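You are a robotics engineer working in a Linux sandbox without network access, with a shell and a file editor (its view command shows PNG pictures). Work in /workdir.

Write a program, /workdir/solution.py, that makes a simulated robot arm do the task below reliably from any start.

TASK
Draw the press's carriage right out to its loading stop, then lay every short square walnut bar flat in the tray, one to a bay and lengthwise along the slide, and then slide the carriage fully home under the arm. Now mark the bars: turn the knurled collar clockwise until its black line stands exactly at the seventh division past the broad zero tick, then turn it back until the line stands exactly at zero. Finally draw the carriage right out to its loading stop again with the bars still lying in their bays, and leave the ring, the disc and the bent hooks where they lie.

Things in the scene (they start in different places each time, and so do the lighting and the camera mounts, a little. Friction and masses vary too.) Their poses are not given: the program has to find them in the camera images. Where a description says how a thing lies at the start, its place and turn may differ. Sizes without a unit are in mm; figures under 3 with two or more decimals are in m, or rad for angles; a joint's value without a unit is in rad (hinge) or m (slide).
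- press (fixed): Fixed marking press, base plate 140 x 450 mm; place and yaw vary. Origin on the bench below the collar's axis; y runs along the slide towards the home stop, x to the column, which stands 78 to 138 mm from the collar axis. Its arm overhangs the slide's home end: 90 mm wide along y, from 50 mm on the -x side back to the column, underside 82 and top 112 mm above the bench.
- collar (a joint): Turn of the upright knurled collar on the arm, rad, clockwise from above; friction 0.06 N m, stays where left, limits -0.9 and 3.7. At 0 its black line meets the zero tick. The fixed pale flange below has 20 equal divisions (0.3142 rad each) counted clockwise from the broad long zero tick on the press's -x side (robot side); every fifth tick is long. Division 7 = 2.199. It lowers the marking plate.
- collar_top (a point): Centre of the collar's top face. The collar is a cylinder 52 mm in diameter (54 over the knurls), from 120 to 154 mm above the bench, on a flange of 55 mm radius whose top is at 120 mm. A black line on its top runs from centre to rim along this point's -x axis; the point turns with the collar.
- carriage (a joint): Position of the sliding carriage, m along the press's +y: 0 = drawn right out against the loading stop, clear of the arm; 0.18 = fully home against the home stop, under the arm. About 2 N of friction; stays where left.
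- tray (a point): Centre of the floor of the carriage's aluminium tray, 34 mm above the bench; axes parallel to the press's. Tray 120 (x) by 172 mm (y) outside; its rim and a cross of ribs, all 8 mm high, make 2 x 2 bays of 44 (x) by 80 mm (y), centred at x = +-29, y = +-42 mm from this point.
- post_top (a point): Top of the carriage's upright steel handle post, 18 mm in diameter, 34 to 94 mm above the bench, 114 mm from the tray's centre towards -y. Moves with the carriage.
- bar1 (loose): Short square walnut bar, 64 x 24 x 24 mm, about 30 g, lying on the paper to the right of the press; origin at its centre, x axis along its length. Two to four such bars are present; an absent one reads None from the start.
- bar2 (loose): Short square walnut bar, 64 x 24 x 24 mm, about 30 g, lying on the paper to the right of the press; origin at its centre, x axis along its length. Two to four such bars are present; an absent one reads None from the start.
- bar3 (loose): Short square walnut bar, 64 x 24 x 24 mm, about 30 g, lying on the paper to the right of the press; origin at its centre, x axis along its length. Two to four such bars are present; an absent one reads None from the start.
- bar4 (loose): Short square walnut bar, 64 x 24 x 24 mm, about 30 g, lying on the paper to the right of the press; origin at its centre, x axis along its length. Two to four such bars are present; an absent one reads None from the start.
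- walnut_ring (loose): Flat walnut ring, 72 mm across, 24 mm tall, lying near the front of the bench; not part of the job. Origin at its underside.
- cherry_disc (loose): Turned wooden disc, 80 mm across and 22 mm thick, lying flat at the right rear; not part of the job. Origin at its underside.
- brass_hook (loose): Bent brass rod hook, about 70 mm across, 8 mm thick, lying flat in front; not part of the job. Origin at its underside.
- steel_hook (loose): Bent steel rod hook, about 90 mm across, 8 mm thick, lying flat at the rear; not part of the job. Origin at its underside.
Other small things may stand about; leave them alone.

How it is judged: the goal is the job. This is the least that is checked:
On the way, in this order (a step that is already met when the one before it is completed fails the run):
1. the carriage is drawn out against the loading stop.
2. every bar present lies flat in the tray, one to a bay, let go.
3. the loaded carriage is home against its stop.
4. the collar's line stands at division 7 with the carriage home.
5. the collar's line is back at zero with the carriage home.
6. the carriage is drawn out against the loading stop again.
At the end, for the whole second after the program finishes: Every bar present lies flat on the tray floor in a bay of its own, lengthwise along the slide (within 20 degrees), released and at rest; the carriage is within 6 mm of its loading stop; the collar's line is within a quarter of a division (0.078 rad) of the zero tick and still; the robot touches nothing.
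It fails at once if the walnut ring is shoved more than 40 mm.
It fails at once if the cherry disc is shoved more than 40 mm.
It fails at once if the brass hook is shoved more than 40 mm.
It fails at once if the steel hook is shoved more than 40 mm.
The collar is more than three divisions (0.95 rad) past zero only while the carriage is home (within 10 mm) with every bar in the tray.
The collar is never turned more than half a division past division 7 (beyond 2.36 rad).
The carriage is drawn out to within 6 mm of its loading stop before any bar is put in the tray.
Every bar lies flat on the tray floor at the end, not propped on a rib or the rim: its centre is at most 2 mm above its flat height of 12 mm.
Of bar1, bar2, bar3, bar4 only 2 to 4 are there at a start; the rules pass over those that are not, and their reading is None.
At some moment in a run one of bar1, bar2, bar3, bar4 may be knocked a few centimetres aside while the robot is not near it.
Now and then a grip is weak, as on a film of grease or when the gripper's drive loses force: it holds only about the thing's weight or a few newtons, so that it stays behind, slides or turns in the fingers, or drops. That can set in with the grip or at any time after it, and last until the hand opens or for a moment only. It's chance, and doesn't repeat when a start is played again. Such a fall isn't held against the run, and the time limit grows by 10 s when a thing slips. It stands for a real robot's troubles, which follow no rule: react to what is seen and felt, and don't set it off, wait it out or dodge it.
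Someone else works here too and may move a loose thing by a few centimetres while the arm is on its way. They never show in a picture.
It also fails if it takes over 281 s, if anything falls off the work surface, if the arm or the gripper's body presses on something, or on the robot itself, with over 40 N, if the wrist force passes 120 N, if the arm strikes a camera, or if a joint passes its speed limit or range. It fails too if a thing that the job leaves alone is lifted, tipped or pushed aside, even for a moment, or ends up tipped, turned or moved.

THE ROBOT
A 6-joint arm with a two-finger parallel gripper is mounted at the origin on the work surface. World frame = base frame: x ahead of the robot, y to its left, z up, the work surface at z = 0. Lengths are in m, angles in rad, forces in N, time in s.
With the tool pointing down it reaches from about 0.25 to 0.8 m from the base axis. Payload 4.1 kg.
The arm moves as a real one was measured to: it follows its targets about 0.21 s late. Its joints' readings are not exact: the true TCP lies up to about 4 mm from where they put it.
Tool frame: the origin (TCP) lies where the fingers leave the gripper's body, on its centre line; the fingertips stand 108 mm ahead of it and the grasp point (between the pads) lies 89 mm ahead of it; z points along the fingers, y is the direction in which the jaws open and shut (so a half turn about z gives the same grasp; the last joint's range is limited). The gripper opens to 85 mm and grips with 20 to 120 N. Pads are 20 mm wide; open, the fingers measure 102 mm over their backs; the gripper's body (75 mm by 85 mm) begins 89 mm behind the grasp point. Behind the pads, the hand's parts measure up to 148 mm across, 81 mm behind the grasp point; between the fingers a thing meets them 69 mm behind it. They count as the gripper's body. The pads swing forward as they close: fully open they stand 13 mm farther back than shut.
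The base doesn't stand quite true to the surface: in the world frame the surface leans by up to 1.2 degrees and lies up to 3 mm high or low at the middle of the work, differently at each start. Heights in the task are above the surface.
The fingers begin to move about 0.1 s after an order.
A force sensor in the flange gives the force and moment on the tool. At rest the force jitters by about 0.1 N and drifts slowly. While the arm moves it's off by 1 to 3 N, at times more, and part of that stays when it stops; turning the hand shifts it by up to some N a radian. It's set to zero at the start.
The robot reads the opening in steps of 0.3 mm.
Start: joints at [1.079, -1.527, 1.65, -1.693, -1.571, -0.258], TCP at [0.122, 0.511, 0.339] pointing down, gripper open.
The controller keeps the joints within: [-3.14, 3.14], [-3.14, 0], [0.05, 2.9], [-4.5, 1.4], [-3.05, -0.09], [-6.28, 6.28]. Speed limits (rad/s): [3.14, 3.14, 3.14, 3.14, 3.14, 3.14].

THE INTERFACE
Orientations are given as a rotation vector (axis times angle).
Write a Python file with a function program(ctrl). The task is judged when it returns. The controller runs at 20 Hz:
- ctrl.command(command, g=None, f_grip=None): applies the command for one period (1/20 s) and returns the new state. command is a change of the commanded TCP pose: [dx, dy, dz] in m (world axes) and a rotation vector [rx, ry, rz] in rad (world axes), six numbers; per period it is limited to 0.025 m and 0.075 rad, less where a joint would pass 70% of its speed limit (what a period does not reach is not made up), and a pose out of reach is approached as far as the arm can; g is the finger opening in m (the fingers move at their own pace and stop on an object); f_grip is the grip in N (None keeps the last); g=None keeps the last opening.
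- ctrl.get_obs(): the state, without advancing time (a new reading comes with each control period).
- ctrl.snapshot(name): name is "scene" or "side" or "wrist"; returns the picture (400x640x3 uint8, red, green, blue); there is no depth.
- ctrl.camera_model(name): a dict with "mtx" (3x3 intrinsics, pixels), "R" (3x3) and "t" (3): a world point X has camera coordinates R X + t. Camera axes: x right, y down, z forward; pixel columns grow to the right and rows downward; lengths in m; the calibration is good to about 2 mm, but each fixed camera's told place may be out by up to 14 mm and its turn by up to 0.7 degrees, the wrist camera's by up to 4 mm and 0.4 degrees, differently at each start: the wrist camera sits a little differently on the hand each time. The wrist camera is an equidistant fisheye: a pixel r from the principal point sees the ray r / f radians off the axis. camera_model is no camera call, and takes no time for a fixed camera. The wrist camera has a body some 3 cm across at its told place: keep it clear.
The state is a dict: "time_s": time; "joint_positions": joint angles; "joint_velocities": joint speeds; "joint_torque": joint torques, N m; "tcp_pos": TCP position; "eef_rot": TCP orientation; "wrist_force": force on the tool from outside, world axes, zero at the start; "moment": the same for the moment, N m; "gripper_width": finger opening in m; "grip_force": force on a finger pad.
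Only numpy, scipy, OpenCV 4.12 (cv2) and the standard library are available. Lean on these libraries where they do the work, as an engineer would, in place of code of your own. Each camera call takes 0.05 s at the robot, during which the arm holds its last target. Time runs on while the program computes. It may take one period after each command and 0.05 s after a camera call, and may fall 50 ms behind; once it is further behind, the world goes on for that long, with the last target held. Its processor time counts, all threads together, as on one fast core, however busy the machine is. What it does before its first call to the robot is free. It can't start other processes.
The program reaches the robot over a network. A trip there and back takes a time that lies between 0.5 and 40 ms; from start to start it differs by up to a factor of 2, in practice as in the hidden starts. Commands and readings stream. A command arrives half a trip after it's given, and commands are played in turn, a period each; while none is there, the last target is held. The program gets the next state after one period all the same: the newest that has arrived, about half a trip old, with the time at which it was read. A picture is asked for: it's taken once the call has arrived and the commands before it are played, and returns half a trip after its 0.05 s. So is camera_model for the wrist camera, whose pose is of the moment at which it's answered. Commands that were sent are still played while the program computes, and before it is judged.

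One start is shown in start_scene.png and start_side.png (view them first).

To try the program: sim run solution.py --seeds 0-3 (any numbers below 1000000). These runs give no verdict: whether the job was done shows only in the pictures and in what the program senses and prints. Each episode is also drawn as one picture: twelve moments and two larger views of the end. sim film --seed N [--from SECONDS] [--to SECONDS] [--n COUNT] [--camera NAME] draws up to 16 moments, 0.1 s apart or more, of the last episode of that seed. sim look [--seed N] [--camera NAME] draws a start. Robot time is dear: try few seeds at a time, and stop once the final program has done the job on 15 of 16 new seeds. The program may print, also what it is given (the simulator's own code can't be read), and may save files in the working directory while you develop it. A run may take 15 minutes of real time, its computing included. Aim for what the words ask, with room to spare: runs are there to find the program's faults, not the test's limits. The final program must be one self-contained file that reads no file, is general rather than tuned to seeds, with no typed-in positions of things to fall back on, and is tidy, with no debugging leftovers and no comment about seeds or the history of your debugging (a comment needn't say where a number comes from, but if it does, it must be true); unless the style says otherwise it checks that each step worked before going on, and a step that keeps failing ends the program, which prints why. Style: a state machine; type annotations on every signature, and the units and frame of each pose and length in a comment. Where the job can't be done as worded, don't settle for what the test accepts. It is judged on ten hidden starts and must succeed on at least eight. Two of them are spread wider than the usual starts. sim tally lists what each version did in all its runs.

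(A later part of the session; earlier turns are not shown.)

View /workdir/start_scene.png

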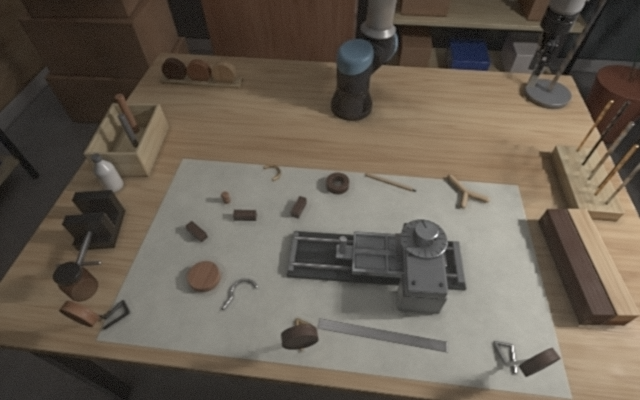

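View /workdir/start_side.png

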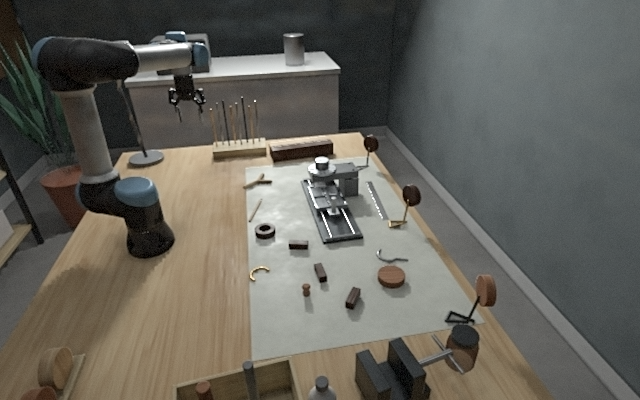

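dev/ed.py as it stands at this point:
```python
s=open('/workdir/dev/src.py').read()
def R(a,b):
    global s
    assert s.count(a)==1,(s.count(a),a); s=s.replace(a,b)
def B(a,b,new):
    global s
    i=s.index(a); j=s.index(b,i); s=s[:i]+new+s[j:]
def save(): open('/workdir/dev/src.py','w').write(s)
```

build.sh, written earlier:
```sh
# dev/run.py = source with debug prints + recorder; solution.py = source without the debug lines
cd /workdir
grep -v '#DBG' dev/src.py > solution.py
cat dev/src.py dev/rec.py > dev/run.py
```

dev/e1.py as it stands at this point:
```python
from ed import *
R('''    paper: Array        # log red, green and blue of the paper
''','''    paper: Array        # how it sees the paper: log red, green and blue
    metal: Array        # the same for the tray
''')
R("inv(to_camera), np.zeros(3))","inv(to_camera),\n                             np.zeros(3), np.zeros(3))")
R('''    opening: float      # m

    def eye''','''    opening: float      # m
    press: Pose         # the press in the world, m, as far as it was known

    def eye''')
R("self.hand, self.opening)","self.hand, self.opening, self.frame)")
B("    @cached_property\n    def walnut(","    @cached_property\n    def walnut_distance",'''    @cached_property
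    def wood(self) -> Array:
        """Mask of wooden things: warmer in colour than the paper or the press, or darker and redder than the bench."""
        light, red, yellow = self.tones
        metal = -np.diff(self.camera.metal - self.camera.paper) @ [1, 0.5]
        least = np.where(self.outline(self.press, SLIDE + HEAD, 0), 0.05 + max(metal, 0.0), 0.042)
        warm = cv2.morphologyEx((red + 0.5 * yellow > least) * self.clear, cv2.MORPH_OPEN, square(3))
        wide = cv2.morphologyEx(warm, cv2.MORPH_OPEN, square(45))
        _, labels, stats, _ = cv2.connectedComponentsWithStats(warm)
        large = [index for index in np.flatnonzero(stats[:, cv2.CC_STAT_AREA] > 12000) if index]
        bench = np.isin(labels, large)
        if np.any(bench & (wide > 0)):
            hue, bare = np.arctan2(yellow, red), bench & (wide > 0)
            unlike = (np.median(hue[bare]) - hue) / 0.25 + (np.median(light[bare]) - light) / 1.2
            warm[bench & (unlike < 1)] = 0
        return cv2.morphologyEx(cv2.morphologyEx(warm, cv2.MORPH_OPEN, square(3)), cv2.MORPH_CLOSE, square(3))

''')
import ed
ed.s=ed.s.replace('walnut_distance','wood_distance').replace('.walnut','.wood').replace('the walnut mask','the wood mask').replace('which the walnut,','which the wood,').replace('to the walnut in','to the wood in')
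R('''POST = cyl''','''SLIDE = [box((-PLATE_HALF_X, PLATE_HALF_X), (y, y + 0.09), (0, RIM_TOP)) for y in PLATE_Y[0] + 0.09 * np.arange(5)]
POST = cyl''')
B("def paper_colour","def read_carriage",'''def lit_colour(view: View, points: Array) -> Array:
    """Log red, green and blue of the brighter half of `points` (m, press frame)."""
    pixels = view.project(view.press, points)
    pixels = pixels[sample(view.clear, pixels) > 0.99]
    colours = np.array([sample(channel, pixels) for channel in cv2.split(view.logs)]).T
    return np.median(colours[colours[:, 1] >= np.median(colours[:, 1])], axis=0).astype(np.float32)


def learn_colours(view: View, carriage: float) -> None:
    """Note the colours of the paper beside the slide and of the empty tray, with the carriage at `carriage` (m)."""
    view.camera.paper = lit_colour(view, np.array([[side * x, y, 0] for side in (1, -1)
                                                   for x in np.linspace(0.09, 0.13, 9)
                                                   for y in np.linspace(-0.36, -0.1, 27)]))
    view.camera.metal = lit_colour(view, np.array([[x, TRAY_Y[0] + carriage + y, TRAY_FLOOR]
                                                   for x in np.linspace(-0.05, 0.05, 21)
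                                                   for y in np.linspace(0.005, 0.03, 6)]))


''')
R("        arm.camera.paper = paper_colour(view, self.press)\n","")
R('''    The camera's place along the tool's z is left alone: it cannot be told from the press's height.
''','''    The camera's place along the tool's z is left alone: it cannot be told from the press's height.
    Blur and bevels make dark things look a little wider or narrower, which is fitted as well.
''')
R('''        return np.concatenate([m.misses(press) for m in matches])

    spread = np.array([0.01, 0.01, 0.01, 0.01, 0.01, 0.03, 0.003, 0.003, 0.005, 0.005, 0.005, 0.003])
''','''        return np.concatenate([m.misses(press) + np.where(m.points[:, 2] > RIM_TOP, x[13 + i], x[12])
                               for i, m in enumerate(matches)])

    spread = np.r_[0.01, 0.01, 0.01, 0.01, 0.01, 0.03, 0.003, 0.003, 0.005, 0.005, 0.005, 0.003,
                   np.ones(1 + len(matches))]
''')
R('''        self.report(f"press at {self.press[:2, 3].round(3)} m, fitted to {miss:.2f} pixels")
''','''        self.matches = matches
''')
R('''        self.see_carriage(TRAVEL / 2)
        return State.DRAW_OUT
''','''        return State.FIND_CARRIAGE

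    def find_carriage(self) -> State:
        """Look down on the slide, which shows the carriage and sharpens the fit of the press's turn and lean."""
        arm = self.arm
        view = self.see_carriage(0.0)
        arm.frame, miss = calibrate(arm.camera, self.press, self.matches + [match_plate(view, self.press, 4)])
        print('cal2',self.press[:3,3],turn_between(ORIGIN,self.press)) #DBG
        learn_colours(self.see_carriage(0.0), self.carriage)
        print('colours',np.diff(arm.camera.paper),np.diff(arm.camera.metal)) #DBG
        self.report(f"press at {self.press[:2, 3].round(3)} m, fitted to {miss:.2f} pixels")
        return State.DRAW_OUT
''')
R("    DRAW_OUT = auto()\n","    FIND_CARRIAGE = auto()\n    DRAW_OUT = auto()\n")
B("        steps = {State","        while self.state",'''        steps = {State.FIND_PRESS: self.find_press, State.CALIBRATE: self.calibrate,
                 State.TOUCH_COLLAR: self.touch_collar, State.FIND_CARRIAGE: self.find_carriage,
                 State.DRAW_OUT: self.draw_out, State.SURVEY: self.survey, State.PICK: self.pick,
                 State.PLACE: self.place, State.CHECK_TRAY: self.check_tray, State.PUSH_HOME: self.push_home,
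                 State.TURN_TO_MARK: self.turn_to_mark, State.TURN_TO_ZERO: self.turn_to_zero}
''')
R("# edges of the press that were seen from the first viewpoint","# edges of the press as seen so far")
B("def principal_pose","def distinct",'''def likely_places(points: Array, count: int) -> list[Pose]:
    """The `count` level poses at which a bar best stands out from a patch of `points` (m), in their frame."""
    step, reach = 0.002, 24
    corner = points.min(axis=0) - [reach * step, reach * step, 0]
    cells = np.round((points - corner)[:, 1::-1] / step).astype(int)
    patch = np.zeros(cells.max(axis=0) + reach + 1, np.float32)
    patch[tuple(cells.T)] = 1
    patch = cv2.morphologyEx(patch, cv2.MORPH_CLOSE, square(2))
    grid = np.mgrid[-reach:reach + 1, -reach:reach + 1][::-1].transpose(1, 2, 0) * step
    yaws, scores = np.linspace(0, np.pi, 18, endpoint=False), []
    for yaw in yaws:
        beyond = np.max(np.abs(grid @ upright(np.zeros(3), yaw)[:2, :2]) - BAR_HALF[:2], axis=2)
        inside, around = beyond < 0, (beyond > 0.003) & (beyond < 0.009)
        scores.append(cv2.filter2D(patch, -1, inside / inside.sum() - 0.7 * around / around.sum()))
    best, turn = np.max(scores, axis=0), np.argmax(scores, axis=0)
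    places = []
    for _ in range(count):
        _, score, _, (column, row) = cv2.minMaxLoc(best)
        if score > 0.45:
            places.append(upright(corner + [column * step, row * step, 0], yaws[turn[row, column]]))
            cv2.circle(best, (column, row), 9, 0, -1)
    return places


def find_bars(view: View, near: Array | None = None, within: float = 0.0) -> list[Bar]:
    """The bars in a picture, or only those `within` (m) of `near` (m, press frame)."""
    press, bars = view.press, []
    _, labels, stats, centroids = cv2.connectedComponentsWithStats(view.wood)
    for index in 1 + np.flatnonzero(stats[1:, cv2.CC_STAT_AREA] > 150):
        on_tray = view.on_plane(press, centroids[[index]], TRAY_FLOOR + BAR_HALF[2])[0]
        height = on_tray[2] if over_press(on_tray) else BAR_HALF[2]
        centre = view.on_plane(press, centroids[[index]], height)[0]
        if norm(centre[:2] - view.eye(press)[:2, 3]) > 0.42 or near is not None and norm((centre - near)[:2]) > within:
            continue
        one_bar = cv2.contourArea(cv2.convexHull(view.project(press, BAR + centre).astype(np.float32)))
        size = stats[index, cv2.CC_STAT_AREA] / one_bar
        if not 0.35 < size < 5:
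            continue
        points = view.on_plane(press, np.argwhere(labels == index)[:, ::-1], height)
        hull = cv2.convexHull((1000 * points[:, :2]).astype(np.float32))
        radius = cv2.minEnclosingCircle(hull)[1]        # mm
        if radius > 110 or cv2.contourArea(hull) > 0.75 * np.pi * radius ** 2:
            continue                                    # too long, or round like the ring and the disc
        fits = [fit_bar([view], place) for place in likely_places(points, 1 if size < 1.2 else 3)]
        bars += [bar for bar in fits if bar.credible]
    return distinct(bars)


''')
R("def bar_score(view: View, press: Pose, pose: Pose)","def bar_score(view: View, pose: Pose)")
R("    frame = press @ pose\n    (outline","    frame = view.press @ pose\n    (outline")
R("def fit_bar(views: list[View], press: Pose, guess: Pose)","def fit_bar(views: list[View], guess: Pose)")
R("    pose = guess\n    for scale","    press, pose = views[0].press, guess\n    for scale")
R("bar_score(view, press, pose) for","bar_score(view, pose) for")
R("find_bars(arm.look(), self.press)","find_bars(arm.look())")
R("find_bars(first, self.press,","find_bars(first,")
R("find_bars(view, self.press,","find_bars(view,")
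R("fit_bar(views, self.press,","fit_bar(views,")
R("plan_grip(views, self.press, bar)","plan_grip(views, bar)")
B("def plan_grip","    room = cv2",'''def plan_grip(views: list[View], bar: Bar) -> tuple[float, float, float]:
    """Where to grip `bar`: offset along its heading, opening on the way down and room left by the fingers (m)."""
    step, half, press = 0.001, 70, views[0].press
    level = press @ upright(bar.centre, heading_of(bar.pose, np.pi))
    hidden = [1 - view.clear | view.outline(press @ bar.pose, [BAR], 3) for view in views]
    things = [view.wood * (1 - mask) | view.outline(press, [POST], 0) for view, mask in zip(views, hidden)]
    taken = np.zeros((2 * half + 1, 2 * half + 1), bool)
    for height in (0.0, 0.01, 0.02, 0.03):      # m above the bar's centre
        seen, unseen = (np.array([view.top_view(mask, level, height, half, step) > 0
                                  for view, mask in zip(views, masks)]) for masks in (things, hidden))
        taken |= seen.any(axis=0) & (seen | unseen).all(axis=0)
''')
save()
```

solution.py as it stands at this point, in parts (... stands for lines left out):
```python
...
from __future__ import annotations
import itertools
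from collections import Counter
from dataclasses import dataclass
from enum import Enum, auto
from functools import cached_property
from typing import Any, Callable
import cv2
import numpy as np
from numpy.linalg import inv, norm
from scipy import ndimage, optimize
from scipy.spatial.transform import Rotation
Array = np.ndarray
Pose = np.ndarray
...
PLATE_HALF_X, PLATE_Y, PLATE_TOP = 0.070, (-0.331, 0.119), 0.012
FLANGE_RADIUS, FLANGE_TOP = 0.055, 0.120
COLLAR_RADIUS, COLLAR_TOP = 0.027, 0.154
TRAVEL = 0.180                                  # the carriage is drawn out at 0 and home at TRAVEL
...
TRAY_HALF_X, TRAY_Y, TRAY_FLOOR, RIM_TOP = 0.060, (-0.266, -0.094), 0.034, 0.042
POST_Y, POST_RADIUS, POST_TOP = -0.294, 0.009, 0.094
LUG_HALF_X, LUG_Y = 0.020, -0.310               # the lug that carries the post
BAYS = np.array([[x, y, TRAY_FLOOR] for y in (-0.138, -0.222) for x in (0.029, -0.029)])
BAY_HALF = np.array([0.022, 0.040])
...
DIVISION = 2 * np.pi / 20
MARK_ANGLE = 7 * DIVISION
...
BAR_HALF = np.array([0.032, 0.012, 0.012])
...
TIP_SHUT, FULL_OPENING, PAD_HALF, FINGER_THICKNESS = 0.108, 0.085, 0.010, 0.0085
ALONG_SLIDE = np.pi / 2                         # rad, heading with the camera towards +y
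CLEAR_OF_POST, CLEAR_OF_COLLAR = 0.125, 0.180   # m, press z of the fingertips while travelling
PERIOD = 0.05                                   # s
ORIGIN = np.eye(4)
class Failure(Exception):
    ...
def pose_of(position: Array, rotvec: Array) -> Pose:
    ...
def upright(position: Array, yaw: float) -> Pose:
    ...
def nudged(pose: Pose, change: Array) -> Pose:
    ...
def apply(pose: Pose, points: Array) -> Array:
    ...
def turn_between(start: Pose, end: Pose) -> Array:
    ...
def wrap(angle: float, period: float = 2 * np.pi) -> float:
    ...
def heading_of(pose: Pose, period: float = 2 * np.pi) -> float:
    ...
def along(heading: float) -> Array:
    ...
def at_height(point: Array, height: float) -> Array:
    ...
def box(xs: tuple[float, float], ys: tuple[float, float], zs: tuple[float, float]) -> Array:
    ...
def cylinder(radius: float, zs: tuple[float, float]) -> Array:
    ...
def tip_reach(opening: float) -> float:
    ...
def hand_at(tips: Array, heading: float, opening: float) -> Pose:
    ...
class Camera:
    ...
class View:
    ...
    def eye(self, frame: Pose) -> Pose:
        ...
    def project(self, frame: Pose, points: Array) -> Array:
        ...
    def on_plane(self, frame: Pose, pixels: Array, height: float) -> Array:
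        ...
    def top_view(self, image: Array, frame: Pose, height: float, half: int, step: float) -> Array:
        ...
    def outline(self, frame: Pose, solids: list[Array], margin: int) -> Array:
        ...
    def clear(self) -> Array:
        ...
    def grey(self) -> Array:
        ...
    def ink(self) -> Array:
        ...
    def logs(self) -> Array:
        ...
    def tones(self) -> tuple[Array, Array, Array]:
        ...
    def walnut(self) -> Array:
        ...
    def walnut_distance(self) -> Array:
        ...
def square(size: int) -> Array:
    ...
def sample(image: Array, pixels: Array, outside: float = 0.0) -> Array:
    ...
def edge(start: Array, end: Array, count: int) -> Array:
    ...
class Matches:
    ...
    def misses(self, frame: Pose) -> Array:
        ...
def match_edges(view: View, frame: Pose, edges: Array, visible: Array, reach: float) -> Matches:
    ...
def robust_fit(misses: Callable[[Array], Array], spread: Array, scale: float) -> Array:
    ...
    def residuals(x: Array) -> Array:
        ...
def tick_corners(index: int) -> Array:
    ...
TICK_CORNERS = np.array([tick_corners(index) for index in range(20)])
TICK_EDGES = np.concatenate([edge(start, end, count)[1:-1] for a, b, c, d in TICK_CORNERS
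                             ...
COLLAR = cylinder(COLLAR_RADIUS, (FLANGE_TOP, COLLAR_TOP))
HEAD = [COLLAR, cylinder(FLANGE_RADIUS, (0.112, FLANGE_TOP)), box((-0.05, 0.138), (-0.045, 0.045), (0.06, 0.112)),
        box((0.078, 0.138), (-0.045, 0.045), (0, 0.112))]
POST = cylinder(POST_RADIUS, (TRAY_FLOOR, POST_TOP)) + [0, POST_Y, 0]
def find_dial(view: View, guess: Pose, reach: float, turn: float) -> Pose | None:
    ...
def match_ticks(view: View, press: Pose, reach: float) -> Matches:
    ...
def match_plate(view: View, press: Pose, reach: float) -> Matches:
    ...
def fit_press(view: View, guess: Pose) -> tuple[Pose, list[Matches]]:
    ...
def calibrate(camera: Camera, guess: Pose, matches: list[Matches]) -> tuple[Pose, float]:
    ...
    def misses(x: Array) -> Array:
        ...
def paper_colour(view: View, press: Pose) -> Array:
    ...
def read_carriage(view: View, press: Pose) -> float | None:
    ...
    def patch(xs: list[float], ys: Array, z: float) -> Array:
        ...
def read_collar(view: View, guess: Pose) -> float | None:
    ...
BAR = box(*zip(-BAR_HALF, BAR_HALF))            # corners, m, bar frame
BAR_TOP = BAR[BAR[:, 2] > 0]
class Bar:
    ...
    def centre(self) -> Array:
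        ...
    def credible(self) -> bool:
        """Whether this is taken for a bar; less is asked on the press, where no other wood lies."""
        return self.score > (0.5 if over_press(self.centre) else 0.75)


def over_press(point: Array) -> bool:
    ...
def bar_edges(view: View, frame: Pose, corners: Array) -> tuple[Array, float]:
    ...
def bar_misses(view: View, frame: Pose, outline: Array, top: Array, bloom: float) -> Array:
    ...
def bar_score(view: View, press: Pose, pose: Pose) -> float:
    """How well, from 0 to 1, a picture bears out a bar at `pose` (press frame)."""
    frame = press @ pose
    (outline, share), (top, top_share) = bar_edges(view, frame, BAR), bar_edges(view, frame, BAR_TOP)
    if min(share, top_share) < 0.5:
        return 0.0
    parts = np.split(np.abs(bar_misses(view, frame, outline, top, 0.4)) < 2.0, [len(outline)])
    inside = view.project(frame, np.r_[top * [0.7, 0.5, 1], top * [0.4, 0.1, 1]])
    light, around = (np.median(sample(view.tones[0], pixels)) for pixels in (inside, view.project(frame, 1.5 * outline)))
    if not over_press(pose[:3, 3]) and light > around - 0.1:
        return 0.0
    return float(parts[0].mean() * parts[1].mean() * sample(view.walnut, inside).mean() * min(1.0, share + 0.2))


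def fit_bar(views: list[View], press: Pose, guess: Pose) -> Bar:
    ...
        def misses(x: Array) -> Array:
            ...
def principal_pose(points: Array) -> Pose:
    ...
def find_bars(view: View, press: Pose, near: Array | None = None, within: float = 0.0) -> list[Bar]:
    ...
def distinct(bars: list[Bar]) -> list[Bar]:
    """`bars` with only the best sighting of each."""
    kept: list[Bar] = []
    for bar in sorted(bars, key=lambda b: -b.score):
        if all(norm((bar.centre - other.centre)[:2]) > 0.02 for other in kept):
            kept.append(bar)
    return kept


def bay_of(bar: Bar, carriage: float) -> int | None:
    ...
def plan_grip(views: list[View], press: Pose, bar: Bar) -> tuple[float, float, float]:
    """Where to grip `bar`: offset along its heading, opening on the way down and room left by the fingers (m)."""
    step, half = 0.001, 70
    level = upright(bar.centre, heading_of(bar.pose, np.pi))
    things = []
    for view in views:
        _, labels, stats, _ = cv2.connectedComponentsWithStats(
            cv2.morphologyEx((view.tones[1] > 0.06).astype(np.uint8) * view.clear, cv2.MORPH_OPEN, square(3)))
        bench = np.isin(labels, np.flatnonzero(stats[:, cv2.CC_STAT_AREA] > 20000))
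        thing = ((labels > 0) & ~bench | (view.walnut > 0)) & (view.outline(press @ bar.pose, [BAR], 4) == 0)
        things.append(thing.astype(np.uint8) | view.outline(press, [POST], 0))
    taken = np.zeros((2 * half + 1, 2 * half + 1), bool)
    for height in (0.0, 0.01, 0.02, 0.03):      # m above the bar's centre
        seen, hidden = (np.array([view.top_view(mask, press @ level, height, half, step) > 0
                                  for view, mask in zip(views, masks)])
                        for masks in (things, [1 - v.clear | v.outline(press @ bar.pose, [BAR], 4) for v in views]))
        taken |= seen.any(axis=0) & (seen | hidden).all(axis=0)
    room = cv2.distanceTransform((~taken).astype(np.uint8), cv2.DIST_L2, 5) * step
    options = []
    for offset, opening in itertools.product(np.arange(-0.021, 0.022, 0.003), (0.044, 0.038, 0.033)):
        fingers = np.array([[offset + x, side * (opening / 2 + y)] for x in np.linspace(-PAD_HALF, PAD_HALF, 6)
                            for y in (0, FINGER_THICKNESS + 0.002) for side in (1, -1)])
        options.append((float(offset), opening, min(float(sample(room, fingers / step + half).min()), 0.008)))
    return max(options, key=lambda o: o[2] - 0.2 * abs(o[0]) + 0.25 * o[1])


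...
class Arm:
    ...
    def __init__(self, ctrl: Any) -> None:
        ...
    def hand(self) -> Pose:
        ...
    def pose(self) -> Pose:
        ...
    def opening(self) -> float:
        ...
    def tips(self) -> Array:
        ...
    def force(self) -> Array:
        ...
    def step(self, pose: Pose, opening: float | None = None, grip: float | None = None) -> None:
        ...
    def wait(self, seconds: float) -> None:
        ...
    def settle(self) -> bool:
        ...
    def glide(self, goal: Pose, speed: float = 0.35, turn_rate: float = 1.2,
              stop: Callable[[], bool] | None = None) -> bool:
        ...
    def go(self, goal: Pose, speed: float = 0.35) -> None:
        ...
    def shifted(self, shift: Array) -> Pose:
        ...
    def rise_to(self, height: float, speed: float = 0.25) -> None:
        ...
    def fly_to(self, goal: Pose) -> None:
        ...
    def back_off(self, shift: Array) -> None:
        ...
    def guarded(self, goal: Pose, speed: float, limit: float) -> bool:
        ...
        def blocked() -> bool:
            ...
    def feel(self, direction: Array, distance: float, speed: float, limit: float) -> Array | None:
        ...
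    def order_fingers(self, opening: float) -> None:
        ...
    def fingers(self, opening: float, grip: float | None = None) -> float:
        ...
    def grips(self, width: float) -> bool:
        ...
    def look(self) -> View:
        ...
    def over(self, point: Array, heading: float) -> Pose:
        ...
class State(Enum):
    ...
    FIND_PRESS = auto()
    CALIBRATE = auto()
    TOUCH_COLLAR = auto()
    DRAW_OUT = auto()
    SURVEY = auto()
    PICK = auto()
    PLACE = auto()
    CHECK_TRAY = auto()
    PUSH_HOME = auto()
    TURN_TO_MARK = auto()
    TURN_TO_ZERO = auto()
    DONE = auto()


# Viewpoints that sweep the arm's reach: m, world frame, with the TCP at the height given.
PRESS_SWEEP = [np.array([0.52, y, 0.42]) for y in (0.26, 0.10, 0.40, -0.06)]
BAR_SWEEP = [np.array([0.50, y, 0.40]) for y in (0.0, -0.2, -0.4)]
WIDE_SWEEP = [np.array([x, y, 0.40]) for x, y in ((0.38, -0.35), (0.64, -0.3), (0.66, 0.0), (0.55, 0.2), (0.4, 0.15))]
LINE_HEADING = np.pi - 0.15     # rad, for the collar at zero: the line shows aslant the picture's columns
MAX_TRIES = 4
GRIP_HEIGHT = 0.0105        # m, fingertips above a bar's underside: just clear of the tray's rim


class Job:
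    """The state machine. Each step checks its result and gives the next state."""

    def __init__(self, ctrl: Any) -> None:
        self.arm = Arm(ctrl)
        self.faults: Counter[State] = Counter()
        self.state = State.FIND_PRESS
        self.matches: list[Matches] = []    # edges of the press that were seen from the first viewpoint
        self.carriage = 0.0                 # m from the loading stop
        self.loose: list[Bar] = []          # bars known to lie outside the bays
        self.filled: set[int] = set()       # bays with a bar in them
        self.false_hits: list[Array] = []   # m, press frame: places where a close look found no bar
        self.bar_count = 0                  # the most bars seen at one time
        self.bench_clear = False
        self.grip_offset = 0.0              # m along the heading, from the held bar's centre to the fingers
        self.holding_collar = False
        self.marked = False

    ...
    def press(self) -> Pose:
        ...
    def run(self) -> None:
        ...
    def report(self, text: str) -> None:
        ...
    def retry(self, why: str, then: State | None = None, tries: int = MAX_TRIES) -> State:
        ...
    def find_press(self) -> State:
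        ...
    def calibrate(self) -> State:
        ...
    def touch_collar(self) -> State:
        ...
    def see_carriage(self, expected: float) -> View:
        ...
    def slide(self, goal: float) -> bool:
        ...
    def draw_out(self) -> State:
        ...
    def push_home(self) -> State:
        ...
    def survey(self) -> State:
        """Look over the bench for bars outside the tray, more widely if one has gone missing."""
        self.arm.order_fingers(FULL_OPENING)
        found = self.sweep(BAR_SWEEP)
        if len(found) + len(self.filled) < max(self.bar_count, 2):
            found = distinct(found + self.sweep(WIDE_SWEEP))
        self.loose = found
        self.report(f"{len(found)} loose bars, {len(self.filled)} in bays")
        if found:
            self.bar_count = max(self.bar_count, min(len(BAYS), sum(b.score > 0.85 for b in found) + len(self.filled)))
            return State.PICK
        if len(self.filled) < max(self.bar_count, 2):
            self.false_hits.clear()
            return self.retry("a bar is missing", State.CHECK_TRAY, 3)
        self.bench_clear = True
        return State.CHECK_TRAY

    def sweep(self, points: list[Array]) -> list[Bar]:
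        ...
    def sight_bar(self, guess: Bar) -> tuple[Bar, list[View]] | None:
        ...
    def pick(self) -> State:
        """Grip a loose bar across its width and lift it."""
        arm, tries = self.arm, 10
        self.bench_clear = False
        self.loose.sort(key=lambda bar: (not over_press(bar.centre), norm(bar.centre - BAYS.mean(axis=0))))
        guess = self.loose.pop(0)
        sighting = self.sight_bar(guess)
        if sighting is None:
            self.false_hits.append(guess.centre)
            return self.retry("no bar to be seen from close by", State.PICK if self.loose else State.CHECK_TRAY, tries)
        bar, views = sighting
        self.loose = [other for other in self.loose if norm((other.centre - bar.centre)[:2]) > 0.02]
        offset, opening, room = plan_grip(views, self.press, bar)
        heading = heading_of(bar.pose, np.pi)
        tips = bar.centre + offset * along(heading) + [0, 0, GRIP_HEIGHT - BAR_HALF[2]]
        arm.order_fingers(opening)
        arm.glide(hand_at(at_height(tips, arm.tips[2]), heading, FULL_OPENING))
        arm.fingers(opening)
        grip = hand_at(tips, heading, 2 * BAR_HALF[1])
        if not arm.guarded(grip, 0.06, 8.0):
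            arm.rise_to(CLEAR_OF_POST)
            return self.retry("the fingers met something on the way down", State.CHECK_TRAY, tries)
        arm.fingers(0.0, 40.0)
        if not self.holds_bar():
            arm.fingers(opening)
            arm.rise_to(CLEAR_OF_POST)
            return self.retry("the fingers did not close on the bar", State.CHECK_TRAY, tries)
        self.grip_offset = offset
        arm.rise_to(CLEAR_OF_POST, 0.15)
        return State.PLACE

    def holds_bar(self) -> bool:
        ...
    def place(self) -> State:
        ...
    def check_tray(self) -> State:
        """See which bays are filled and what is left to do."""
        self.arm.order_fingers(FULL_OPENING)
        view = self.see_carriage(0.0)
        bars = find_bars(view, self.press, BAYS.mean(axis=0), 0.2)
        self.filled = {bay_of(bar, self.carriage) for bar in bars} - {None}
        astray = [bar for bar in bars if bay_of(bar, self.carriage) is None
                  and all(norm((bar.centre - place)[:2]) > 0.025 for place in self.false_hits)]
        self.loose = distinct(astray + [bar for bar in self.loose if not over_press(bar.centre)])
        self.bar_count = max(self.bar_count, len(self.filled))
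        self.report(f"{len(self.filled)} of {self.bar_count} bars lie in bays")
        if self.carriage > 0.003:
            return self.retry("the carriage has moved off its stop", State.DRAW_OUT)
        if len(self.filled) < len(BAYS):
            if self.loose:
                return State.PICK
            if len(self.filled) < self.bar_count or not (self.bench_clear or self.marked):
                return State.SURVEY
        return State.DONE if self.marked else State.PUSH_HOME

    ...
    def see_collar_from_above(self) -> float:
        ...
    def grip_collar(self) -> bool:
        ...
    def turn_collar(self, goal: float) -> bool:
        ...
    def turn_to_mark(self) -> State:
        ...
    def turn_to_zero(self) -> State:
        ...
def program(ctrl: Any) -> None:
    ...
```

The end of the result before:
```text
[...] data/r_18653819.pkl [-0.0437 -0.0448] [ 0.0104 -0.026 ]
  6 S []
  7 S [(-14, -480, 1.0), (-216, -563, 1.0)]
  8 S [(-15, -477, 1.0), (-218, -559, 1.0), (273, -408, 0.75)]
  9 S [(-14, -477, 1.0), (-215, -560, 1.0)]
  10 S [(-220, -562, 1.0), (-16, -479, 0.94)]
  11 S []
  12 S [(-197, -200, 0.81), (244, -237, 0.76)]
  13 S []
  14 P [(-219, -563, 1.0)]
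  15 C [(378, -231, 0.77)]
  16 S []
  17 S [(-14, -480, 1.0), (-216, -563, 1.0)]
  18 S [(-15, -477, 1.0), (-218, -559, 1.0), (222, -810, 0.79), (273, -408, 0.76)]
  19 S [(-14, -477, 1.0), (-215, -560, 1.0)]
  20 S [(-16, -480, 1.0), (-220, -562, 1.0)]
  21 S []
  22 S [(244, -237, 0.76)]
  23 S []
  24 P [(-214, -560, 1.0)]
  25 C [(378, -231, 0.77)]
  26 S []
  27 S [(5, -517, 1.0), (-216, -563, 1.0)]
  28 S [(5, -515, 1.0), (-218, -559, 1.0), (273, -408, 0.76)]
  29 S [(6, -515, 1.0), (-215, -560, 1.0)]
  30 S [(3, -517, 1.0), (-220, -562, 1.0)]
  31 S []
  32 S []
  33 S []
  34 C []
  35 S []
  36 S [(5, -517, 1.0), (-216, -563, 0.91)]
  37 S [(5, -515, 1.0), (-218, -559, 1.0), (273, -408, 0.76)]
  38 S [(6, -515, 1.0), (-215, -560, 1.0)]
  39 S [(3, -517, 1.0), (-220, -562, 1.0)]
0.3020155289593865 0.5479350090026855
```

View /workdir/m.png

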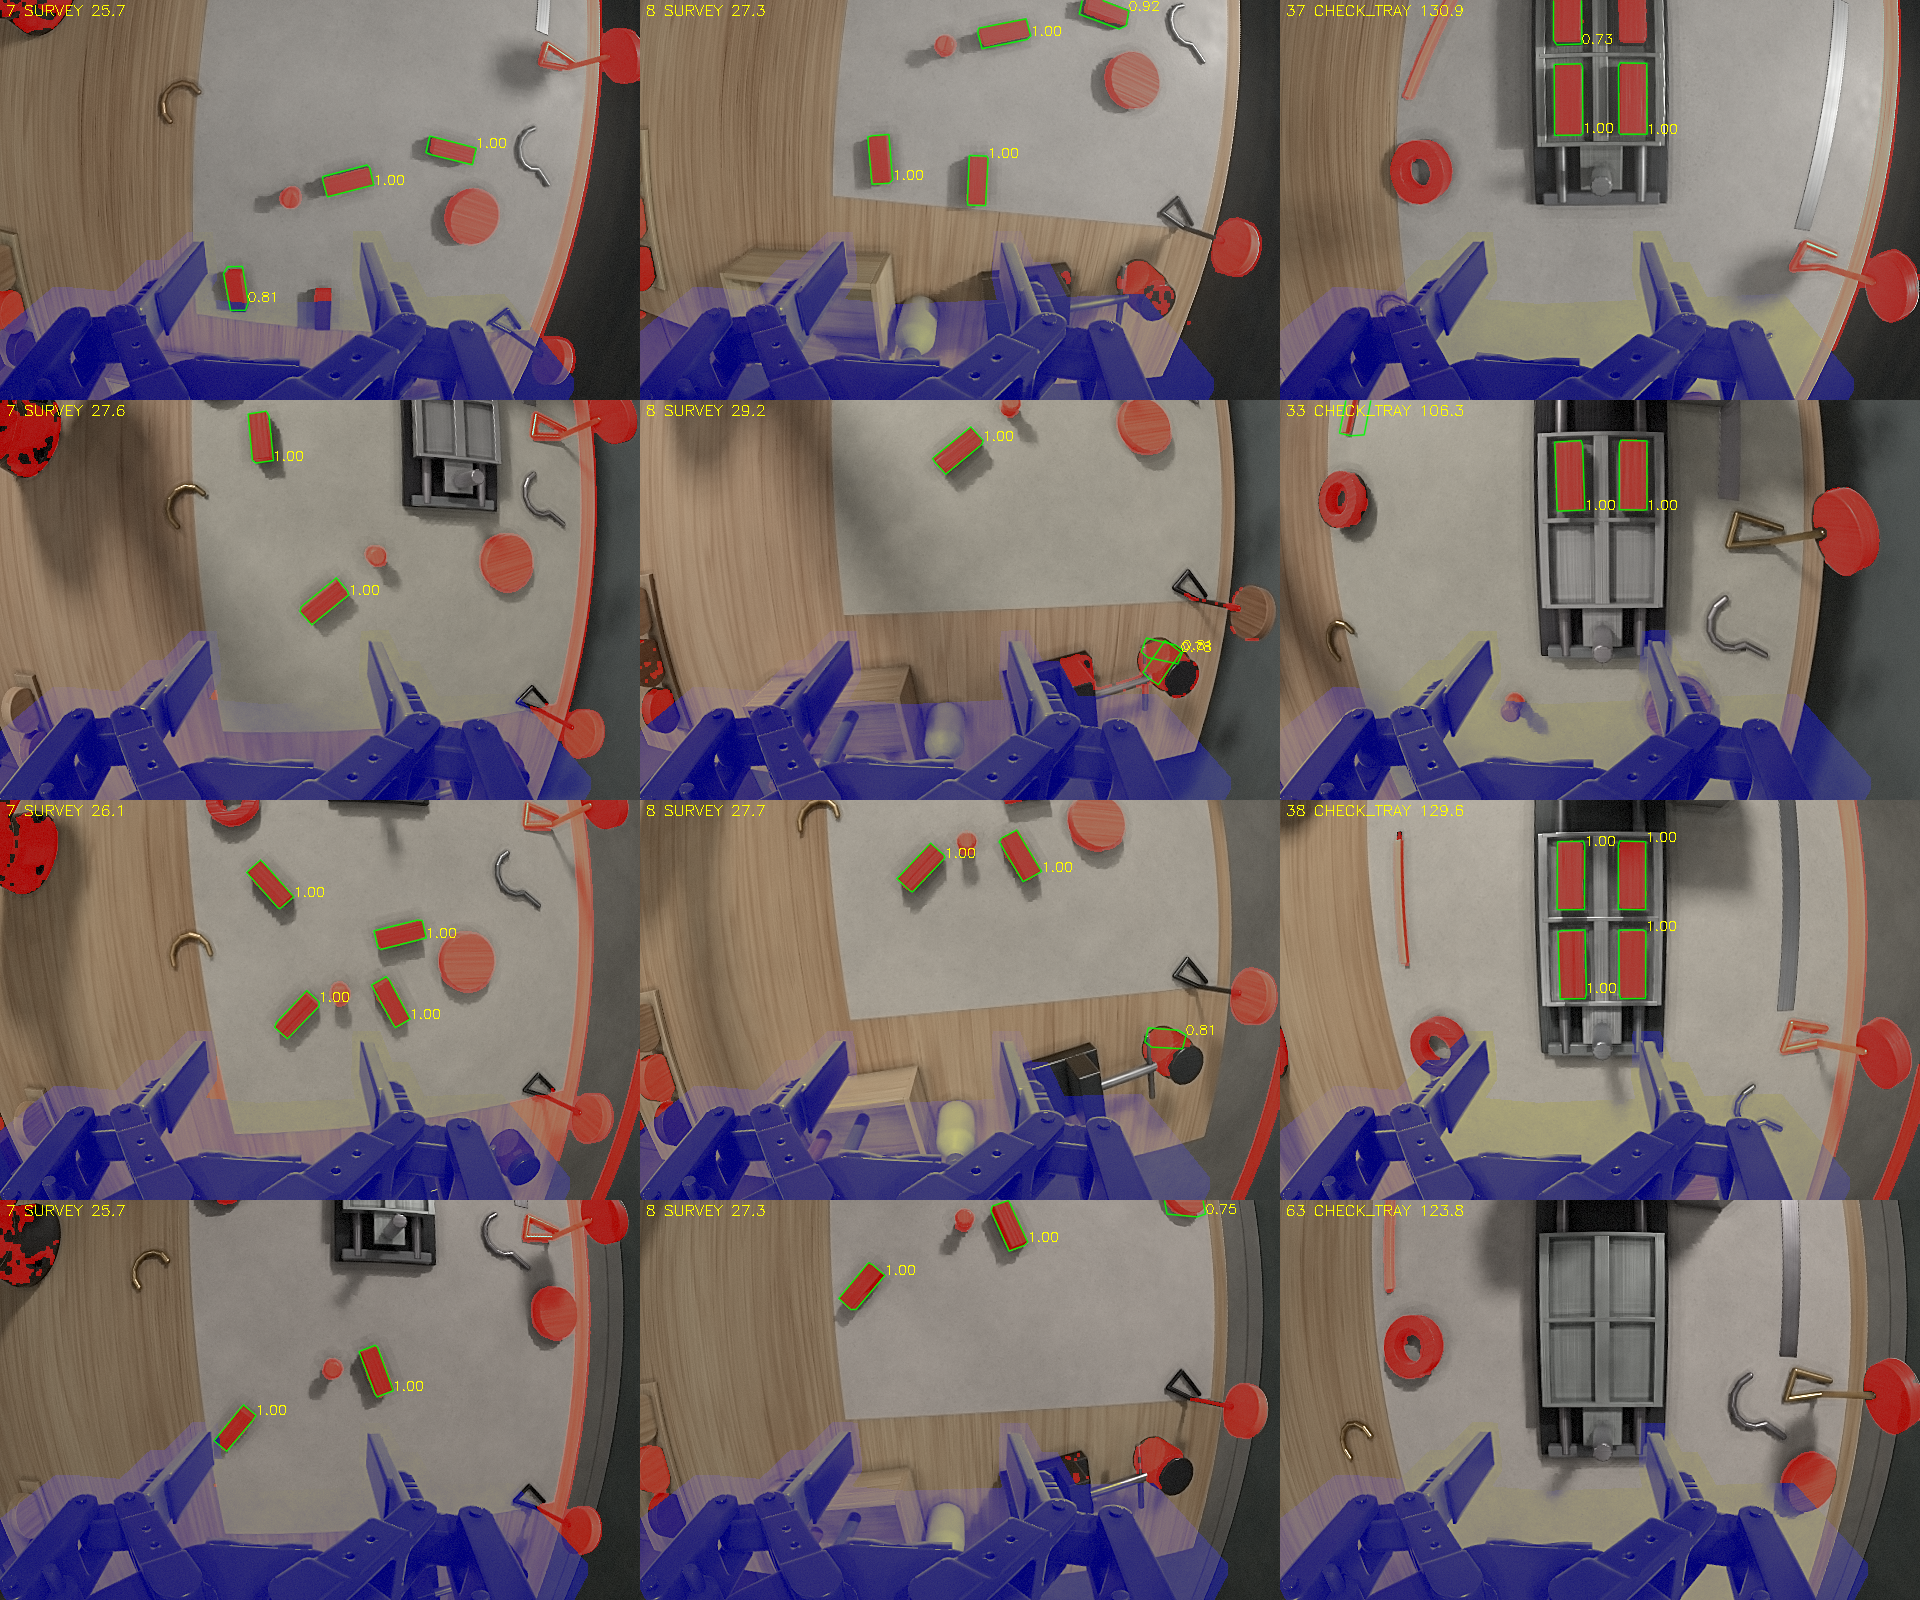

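```bash
cd /workdir; cat > dev/e2.py <<'E'
from ed import *
R('''        return self.score > (0.5 if over_press(self.centre) else 0.75)
''','''        return self.score > (0.5 if over_press(self.centre) else 0.72)

    @property
    def certain(self) -> bool:
        """Whether its whole outline fits, as that of nothing else on the bench does."""
        return self.score > 0.88
''')
R('"""Whether this is taken for a bar; less','"""Whether this may be a bar; less')
R("    if min(share, top_share) < 0.5:","    if min(share, top_share) < 0.8:")
R(" * min(1.0, share + 0.2))",")")
B("        self.arm.order_fingers(FULL_OPENING)\n        found = self.sweep","        self.bench_clear = True",'''        self.arm.order_fingers(FULL_OPENING)
        wanted = max(self.bar_count, FEWEST_BARS) - len(self.filled)
        seen = self.sweep(BAR_SWEEP)
        if sum(bar.certain or over_press(bar.centre) for bar in seen) < wanted:
            seen = distinct(seen + self.sweep(WIDE_SWEEP))
        certain = sum(bar.certain for bar in seen)
        self.loose = seen[:max(certain, wanted)]
        self.bar_count = max(self.bar_count, min(len(BAYS), certain + len(self.filled)))
        self.report(f"{len(self.loose)} loose bars, {len(self.filled)} in bays")
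        for b in seen: print('   ',b.centre,b.score) #DBG
        if self.loose:
            return State.PICK
        if wanted > 0:
            self.false_hits.clear()
            return self.retry("a bar is missing", State.CHECK_TRAY, 3)
''')
R("MAX_TRIES = 4\n","MAX_TRIES = 4\nFEWEST_BARS = 2\n")
R('''"""`bars` with only the best sighting of each."""''','''"""The best sighting of each of `bars`, best first."""''')
R("astray = [bar for bar in bars if bay_of(bar, self.carriage) is None\n","astray = [bar for bar in bars if bay_of(bar, self.carriage) is None and (bar.certain or over_press(bar.centre))\n")
R('''def plan_grip(views: list[View], bar: Bar) -> tuple[float, float, float]:
    """Where to grip `bar`: offset along its heading, opening on the way down and room left by the fingers (m)."""
''','''def plan_grip(views: list[View], bar: Bar, snags: list[Array]) -> tuple[float, float]:
    """The offset along its heading and the opening (m) at which the fingers pass `bar`'s neighbours best.

    `snags` (m, press frame) are places where a grip has failed already.
    """
''')
B("        options.append((float(offset)","\n\n# ------",'''        spot = bar.centre + offset * along(heading_of(bar.pose, np.pi))
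        merit = (min(float(sample(room, fingers / step + half).min()), 0.008) - 0.2 * abs(offset) + 0.25 * opening
                 - 0.004 * sum(norm((spot - snag)[:2]) < 0.011 for snag in snags))
        options.append((merit, float(offset), opening))
    return max(options)[1:]
''')
R("offset, opening, room = plan_grip(views, bar)","offset, opening = plan_grip(views, bar, self.snags)")
R("print('  grip',offset,opening,room)","print('  grip',round(offset,3),opening,turn_between(ORIGIN,bar.pose))")
B("        grip = hand_at(tips, heading","        self.grip_offset = offset",'''        arrived = arm.guarded(hand_at(tips, heading, 2 * BAR_HALF[1]), 0.06, 8.0)
        if not arrived: print('  blocked',arm.tips,tips) #DBG
        if not arrived:
            arm.settle()
        if arrived or arm.tips[2] < bar.centre[2] + BAR_HALF[2] - 0.002:
            arm.fingers(0.0, 40.0)
        if not self.holds_bar():
            print('  opening',arm.opening) #DBG
            self.snags.append(tips)
            arm.fingers(opening)
            arm.rise_to(CLEAR_OF_POST)
            self.loose.append(bar)
            return self.retry("the fingers did not close on the bar", State.CHECK_TRAY, tries)
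''')
R("        self.bar_count = 0 ","        self.snags: list[Array] = []        # m, press frame: places where a grip failed\n        self.bar_count = 0 ")
save()
E
cd dev; python3 e2.py; cd ..; sh dev/build.sh
cat > dev/inj.py <<'E'

# development only: let the bar go at chosen places, and stop once the tray is loaded
DROPS=eval(open('/workdir/dev/drops.txt').read())
_place=Job.place
def place(self):
    d=DROPS.pop(0) if DROPS else None
    if d is None: return _place(self)
    a=self.arm; x,y,z,h=d
    if z>0.12:
        a.glide(hand_at(np.array([x,y,z]),h,.024),.3,stop=lambda: norm(a.tips[:2]-[x,y])<.05)
    else:
        a.fly_to(hand_at(np.array([x,y,z]),h,.024))
    a.fingers(.04); a.rise_to(CLEAR_OF_POST); a.fingers(0.0); print('DROPPED',d)
    return _place(self)
Job.place=place
Job.push_home=lambda self: State.DONE
E
cat dev/run.py dev/inj.py > dev/run_inj.py
echo "[(0.018,-0.16,.075,1.9),None,(0.0,-0.25,.125,1.3),None,(-.05,-.30,.125,2.0),None,(0.02,-.33,.125,.8),None]" > dev/drops.txt
sim run dev/run_inj.py --seeds 2
```

```text
seed 2: stopped at 138.45 s: the force at the wrist passed 120 N (138.45 s, 2.22 s of it while the program computed)
  peaks (forces smoothed over 0.04 s; joint_speed as a share of its limit): {'wrist_N': 120.46, 'joint_speed': 0.53}; upsets: ['bar4 knocked at 55.0 s', 'bar1 was moved 19 mm at 94.1 s']
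  printed:
    cal [ 2.0068 -1.1518  0.    ] [0.0027 0.0018 0.0044] 1.0046151774548726 [0.5185 0.306  0.002 ] [ 0.0083 -0.0059 -0.0943]
    touch 4.805326464105308
    cal2 [0.5186 0.306  0.0062] [ 0.0085 -0.0053 -0.0965]
    colours [-0.0096 -0.0437] [-0.002  -0.0139]
     14.9 s FIND_CARRIAGE: press at [0.519 0.306] m, fitted to 0.16 pixels
    stop -0.5752600802544361 0.10766893686052653 [ 2.7884 12.9929 -6.0101]
     23.5 s DRAW_OUT: carriage at 0.0 mm
     28.5 s SURVEY: 4 loose bars, 0 in bays
        [ 0.0926 -0.4279  0.012 ] 1.0
        [-0.0416 -0.4646  0.012 ] 1.0
        [ 0.0376 -0.6126  0.012 ] 1.0
        [ 0.1092 -0.7314  0.012 ] 1.0
      sight [ 0.0927 -0.4275  0.012 ] 1.0 [ 0.093  -0.4273  0.0109] 1.0 1.1078957062415487
      grip -0.0 0.044 [-0.0002 -0.0003  1.1079]
    DROPPED (0.018, -0.16, 0.075, 1.9)
     39.6 s PLACE: the bar slipped from the fingers
       tray [ 0.0174 -0.1603  0.0462] 1.8755530537221141 0.9722222222222222 0.00012941887954209808
     40.9 s CHECK_TRAY: 0 of 4 bars lie in bays
      sight [ 0.017  -0.1606  0.0462] 0.8333333333333334 [ 0.0173 -0.1595  0.0568] 1.0 1.8843002175604655
      grip -0.0 0.044 [ 0.0484 -0.0916  1.8813]
      floor 13.755052528514417 0.02088
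       tray [ 0.0288 -0.1393  0.046 ] 1.5660628403169503 1.0 0.00012943915205582135
     52.7 s CHECK_TRAY: 1 of 4 bars lie in bays
     57.7 s SURVEY: 3 loose bars, 1 in bays
        [-0.0416 -0.4645  0.012 ] 1.0
        [ 0.0035 -0.5841  0.012 ] 1.0
        [ 0.1092 -0.7314  0.012 ] 1.0
      sight [-0.0422 -0.4645  0.012 ] 1.0 [-0.0422 -0.4642  0.011 ] 1.0 2.4821173531602803
      grip -0.0 0.044 [ 0.0001 -0.0003  2.4821]
    DROPPED (0.0, -0.25, 0.125, 1.3)
     66.9 s PLACE: the bar slipped from the fingers
       tray [ 0.0288 -0.1393  0.0461] 1.570502665792547 1.0 0.00022200387689491619
       tray [-0.0441 -0.238   0.0461] 0.029089480418900804 1.0 0.00022200387689491619
     68.0 s CHECK_TRAY: 1 of 4 bars lie in bays
      sight [-0.0433 -0.2369  0.0462] 1.0 [-0.0446 -0.237   0.0495] 1.0 0.0029699677503447486
      grip -0.0 0.044 [0.0084 0.1362 0.0024]
      floor 14.932518245911227 0.021228
       tray [-0.0293 -0.1402  0.0461] 1.5379006028568027 1.0 0.00012941557813800353
       tray [ 0.0289 -0.1392  0.046 ] 1.5791189992341081 1.0 0.00012941557813800353
     86.8 s CHECK_TRAY: 2 of 4 bars lie in bays
     91.8 s SURVEY: 2 loose bars, 2 in bays
        [ 0.0035 -0.5841  0.012 ] 1.0
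        [ 0.1093 -0.7314  0.012 ] 1.0
      sight [ 0.0036 -0.5838  0.012 ] 1.0 [ 0.0037 -0.5835  0.0109] 1.0 1.2977237698154374
      grip -0.0 0.044 [-0.0001 -0.0003  1.2977]
    DROPPED (-0.05, -0.3, 0.125, 2.0)
    100.7 s PLACE: the bar slipped from the fingers
       tray [ 0.0291 -0.1393  0.046 ] 1.5812822697802744 1.0 0.00012941688450390787
       tray [-0.0294 -0.1398  0.0461] 1.5351829802853498 1.0 0.00012941688450390787
    102.1 s CHECK_TRAY: 2 of 4 bars lie in bays
    115.7 s SURVEY: 2 loose bars, 2 in bays
        [ 0.1265 -0.7386  0.012 ] 1.0
        [-0.0967 -0.3462  0.012 ] 0.8611111111111112
        [-0.1035 -0.3769  0.012 ] 0.7777777777777778
      sight [-0.0966 -0.3455  0.012 ] 0.7916666666666666 [-0.0966 -0.3453  0.0114] 0.7916666666666666 1.9258346979309418
      grip -0.0 0.044 [-0.0001 -0.0002  1.9258]
      blocked [-0.0944 -0.3463  0.0202] [-0.0966 -0.3453  0.0099]
      opening 0.043848
    123.0 s PICK: the fingers did not close on the bar
       tray [ 0.0292 -0.1393  0.046 ] 1.575358917234319 1.0 5.551115123125783e-17
       tray [-0.0294 -0.1397  0.0461] 1.532996406388681 1.0 5.551115123125783e-17
    124.5 s CHECK_TRAY: 2 of 4 bars lie in bays
      sight [-0.0943 -0.3449  0.012 ] 0.7916666666666666 [-0.0943 -0.3446  0.0121] 0.7916666666666666 1.9528818441835556
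      grip 0.012 0.044 [ 0.0095 -0.0484  1.9521]
      blocked [-0.097  -0.334   0.0204] [-0.0988 -0.3334  0.0106]
      opening 0.043848
    131.6 s PICK: the fingers did not close on the bar
       tray [ 0.029  -0.1393  0.046 ] 1.5857697175317442 1.0 6.46828087007556e-05
       tray [-0.0294 -0.1397  0.0461] 1.533762161315873 1.0 6.46828087007556e-05
       tray [-0.0849 -0.3263  0.0459] 1.9039787284413616 0.8313782991202346 6.46828087007556e-05
    133.0 s CHECK_TRAY: 2 of 4 bars lie in bays
      sight [-0.0934 -0.3449  0.012 ] 0.8888888888888888 [-0.0935 -0.345   0.0107] 0.8888888888888888 1.961062844178754
      grip -0.012 0.044 [-0.0639 -0.0781  1.96  ]
      blocked [-0.0864 -0.3572  0.0201] [-0.089  -0.3561  0.0092]
    data/r_19367463.pkl
seed 2 drawn, picture: /workdir/pics/film_20_2.png
1 run
```

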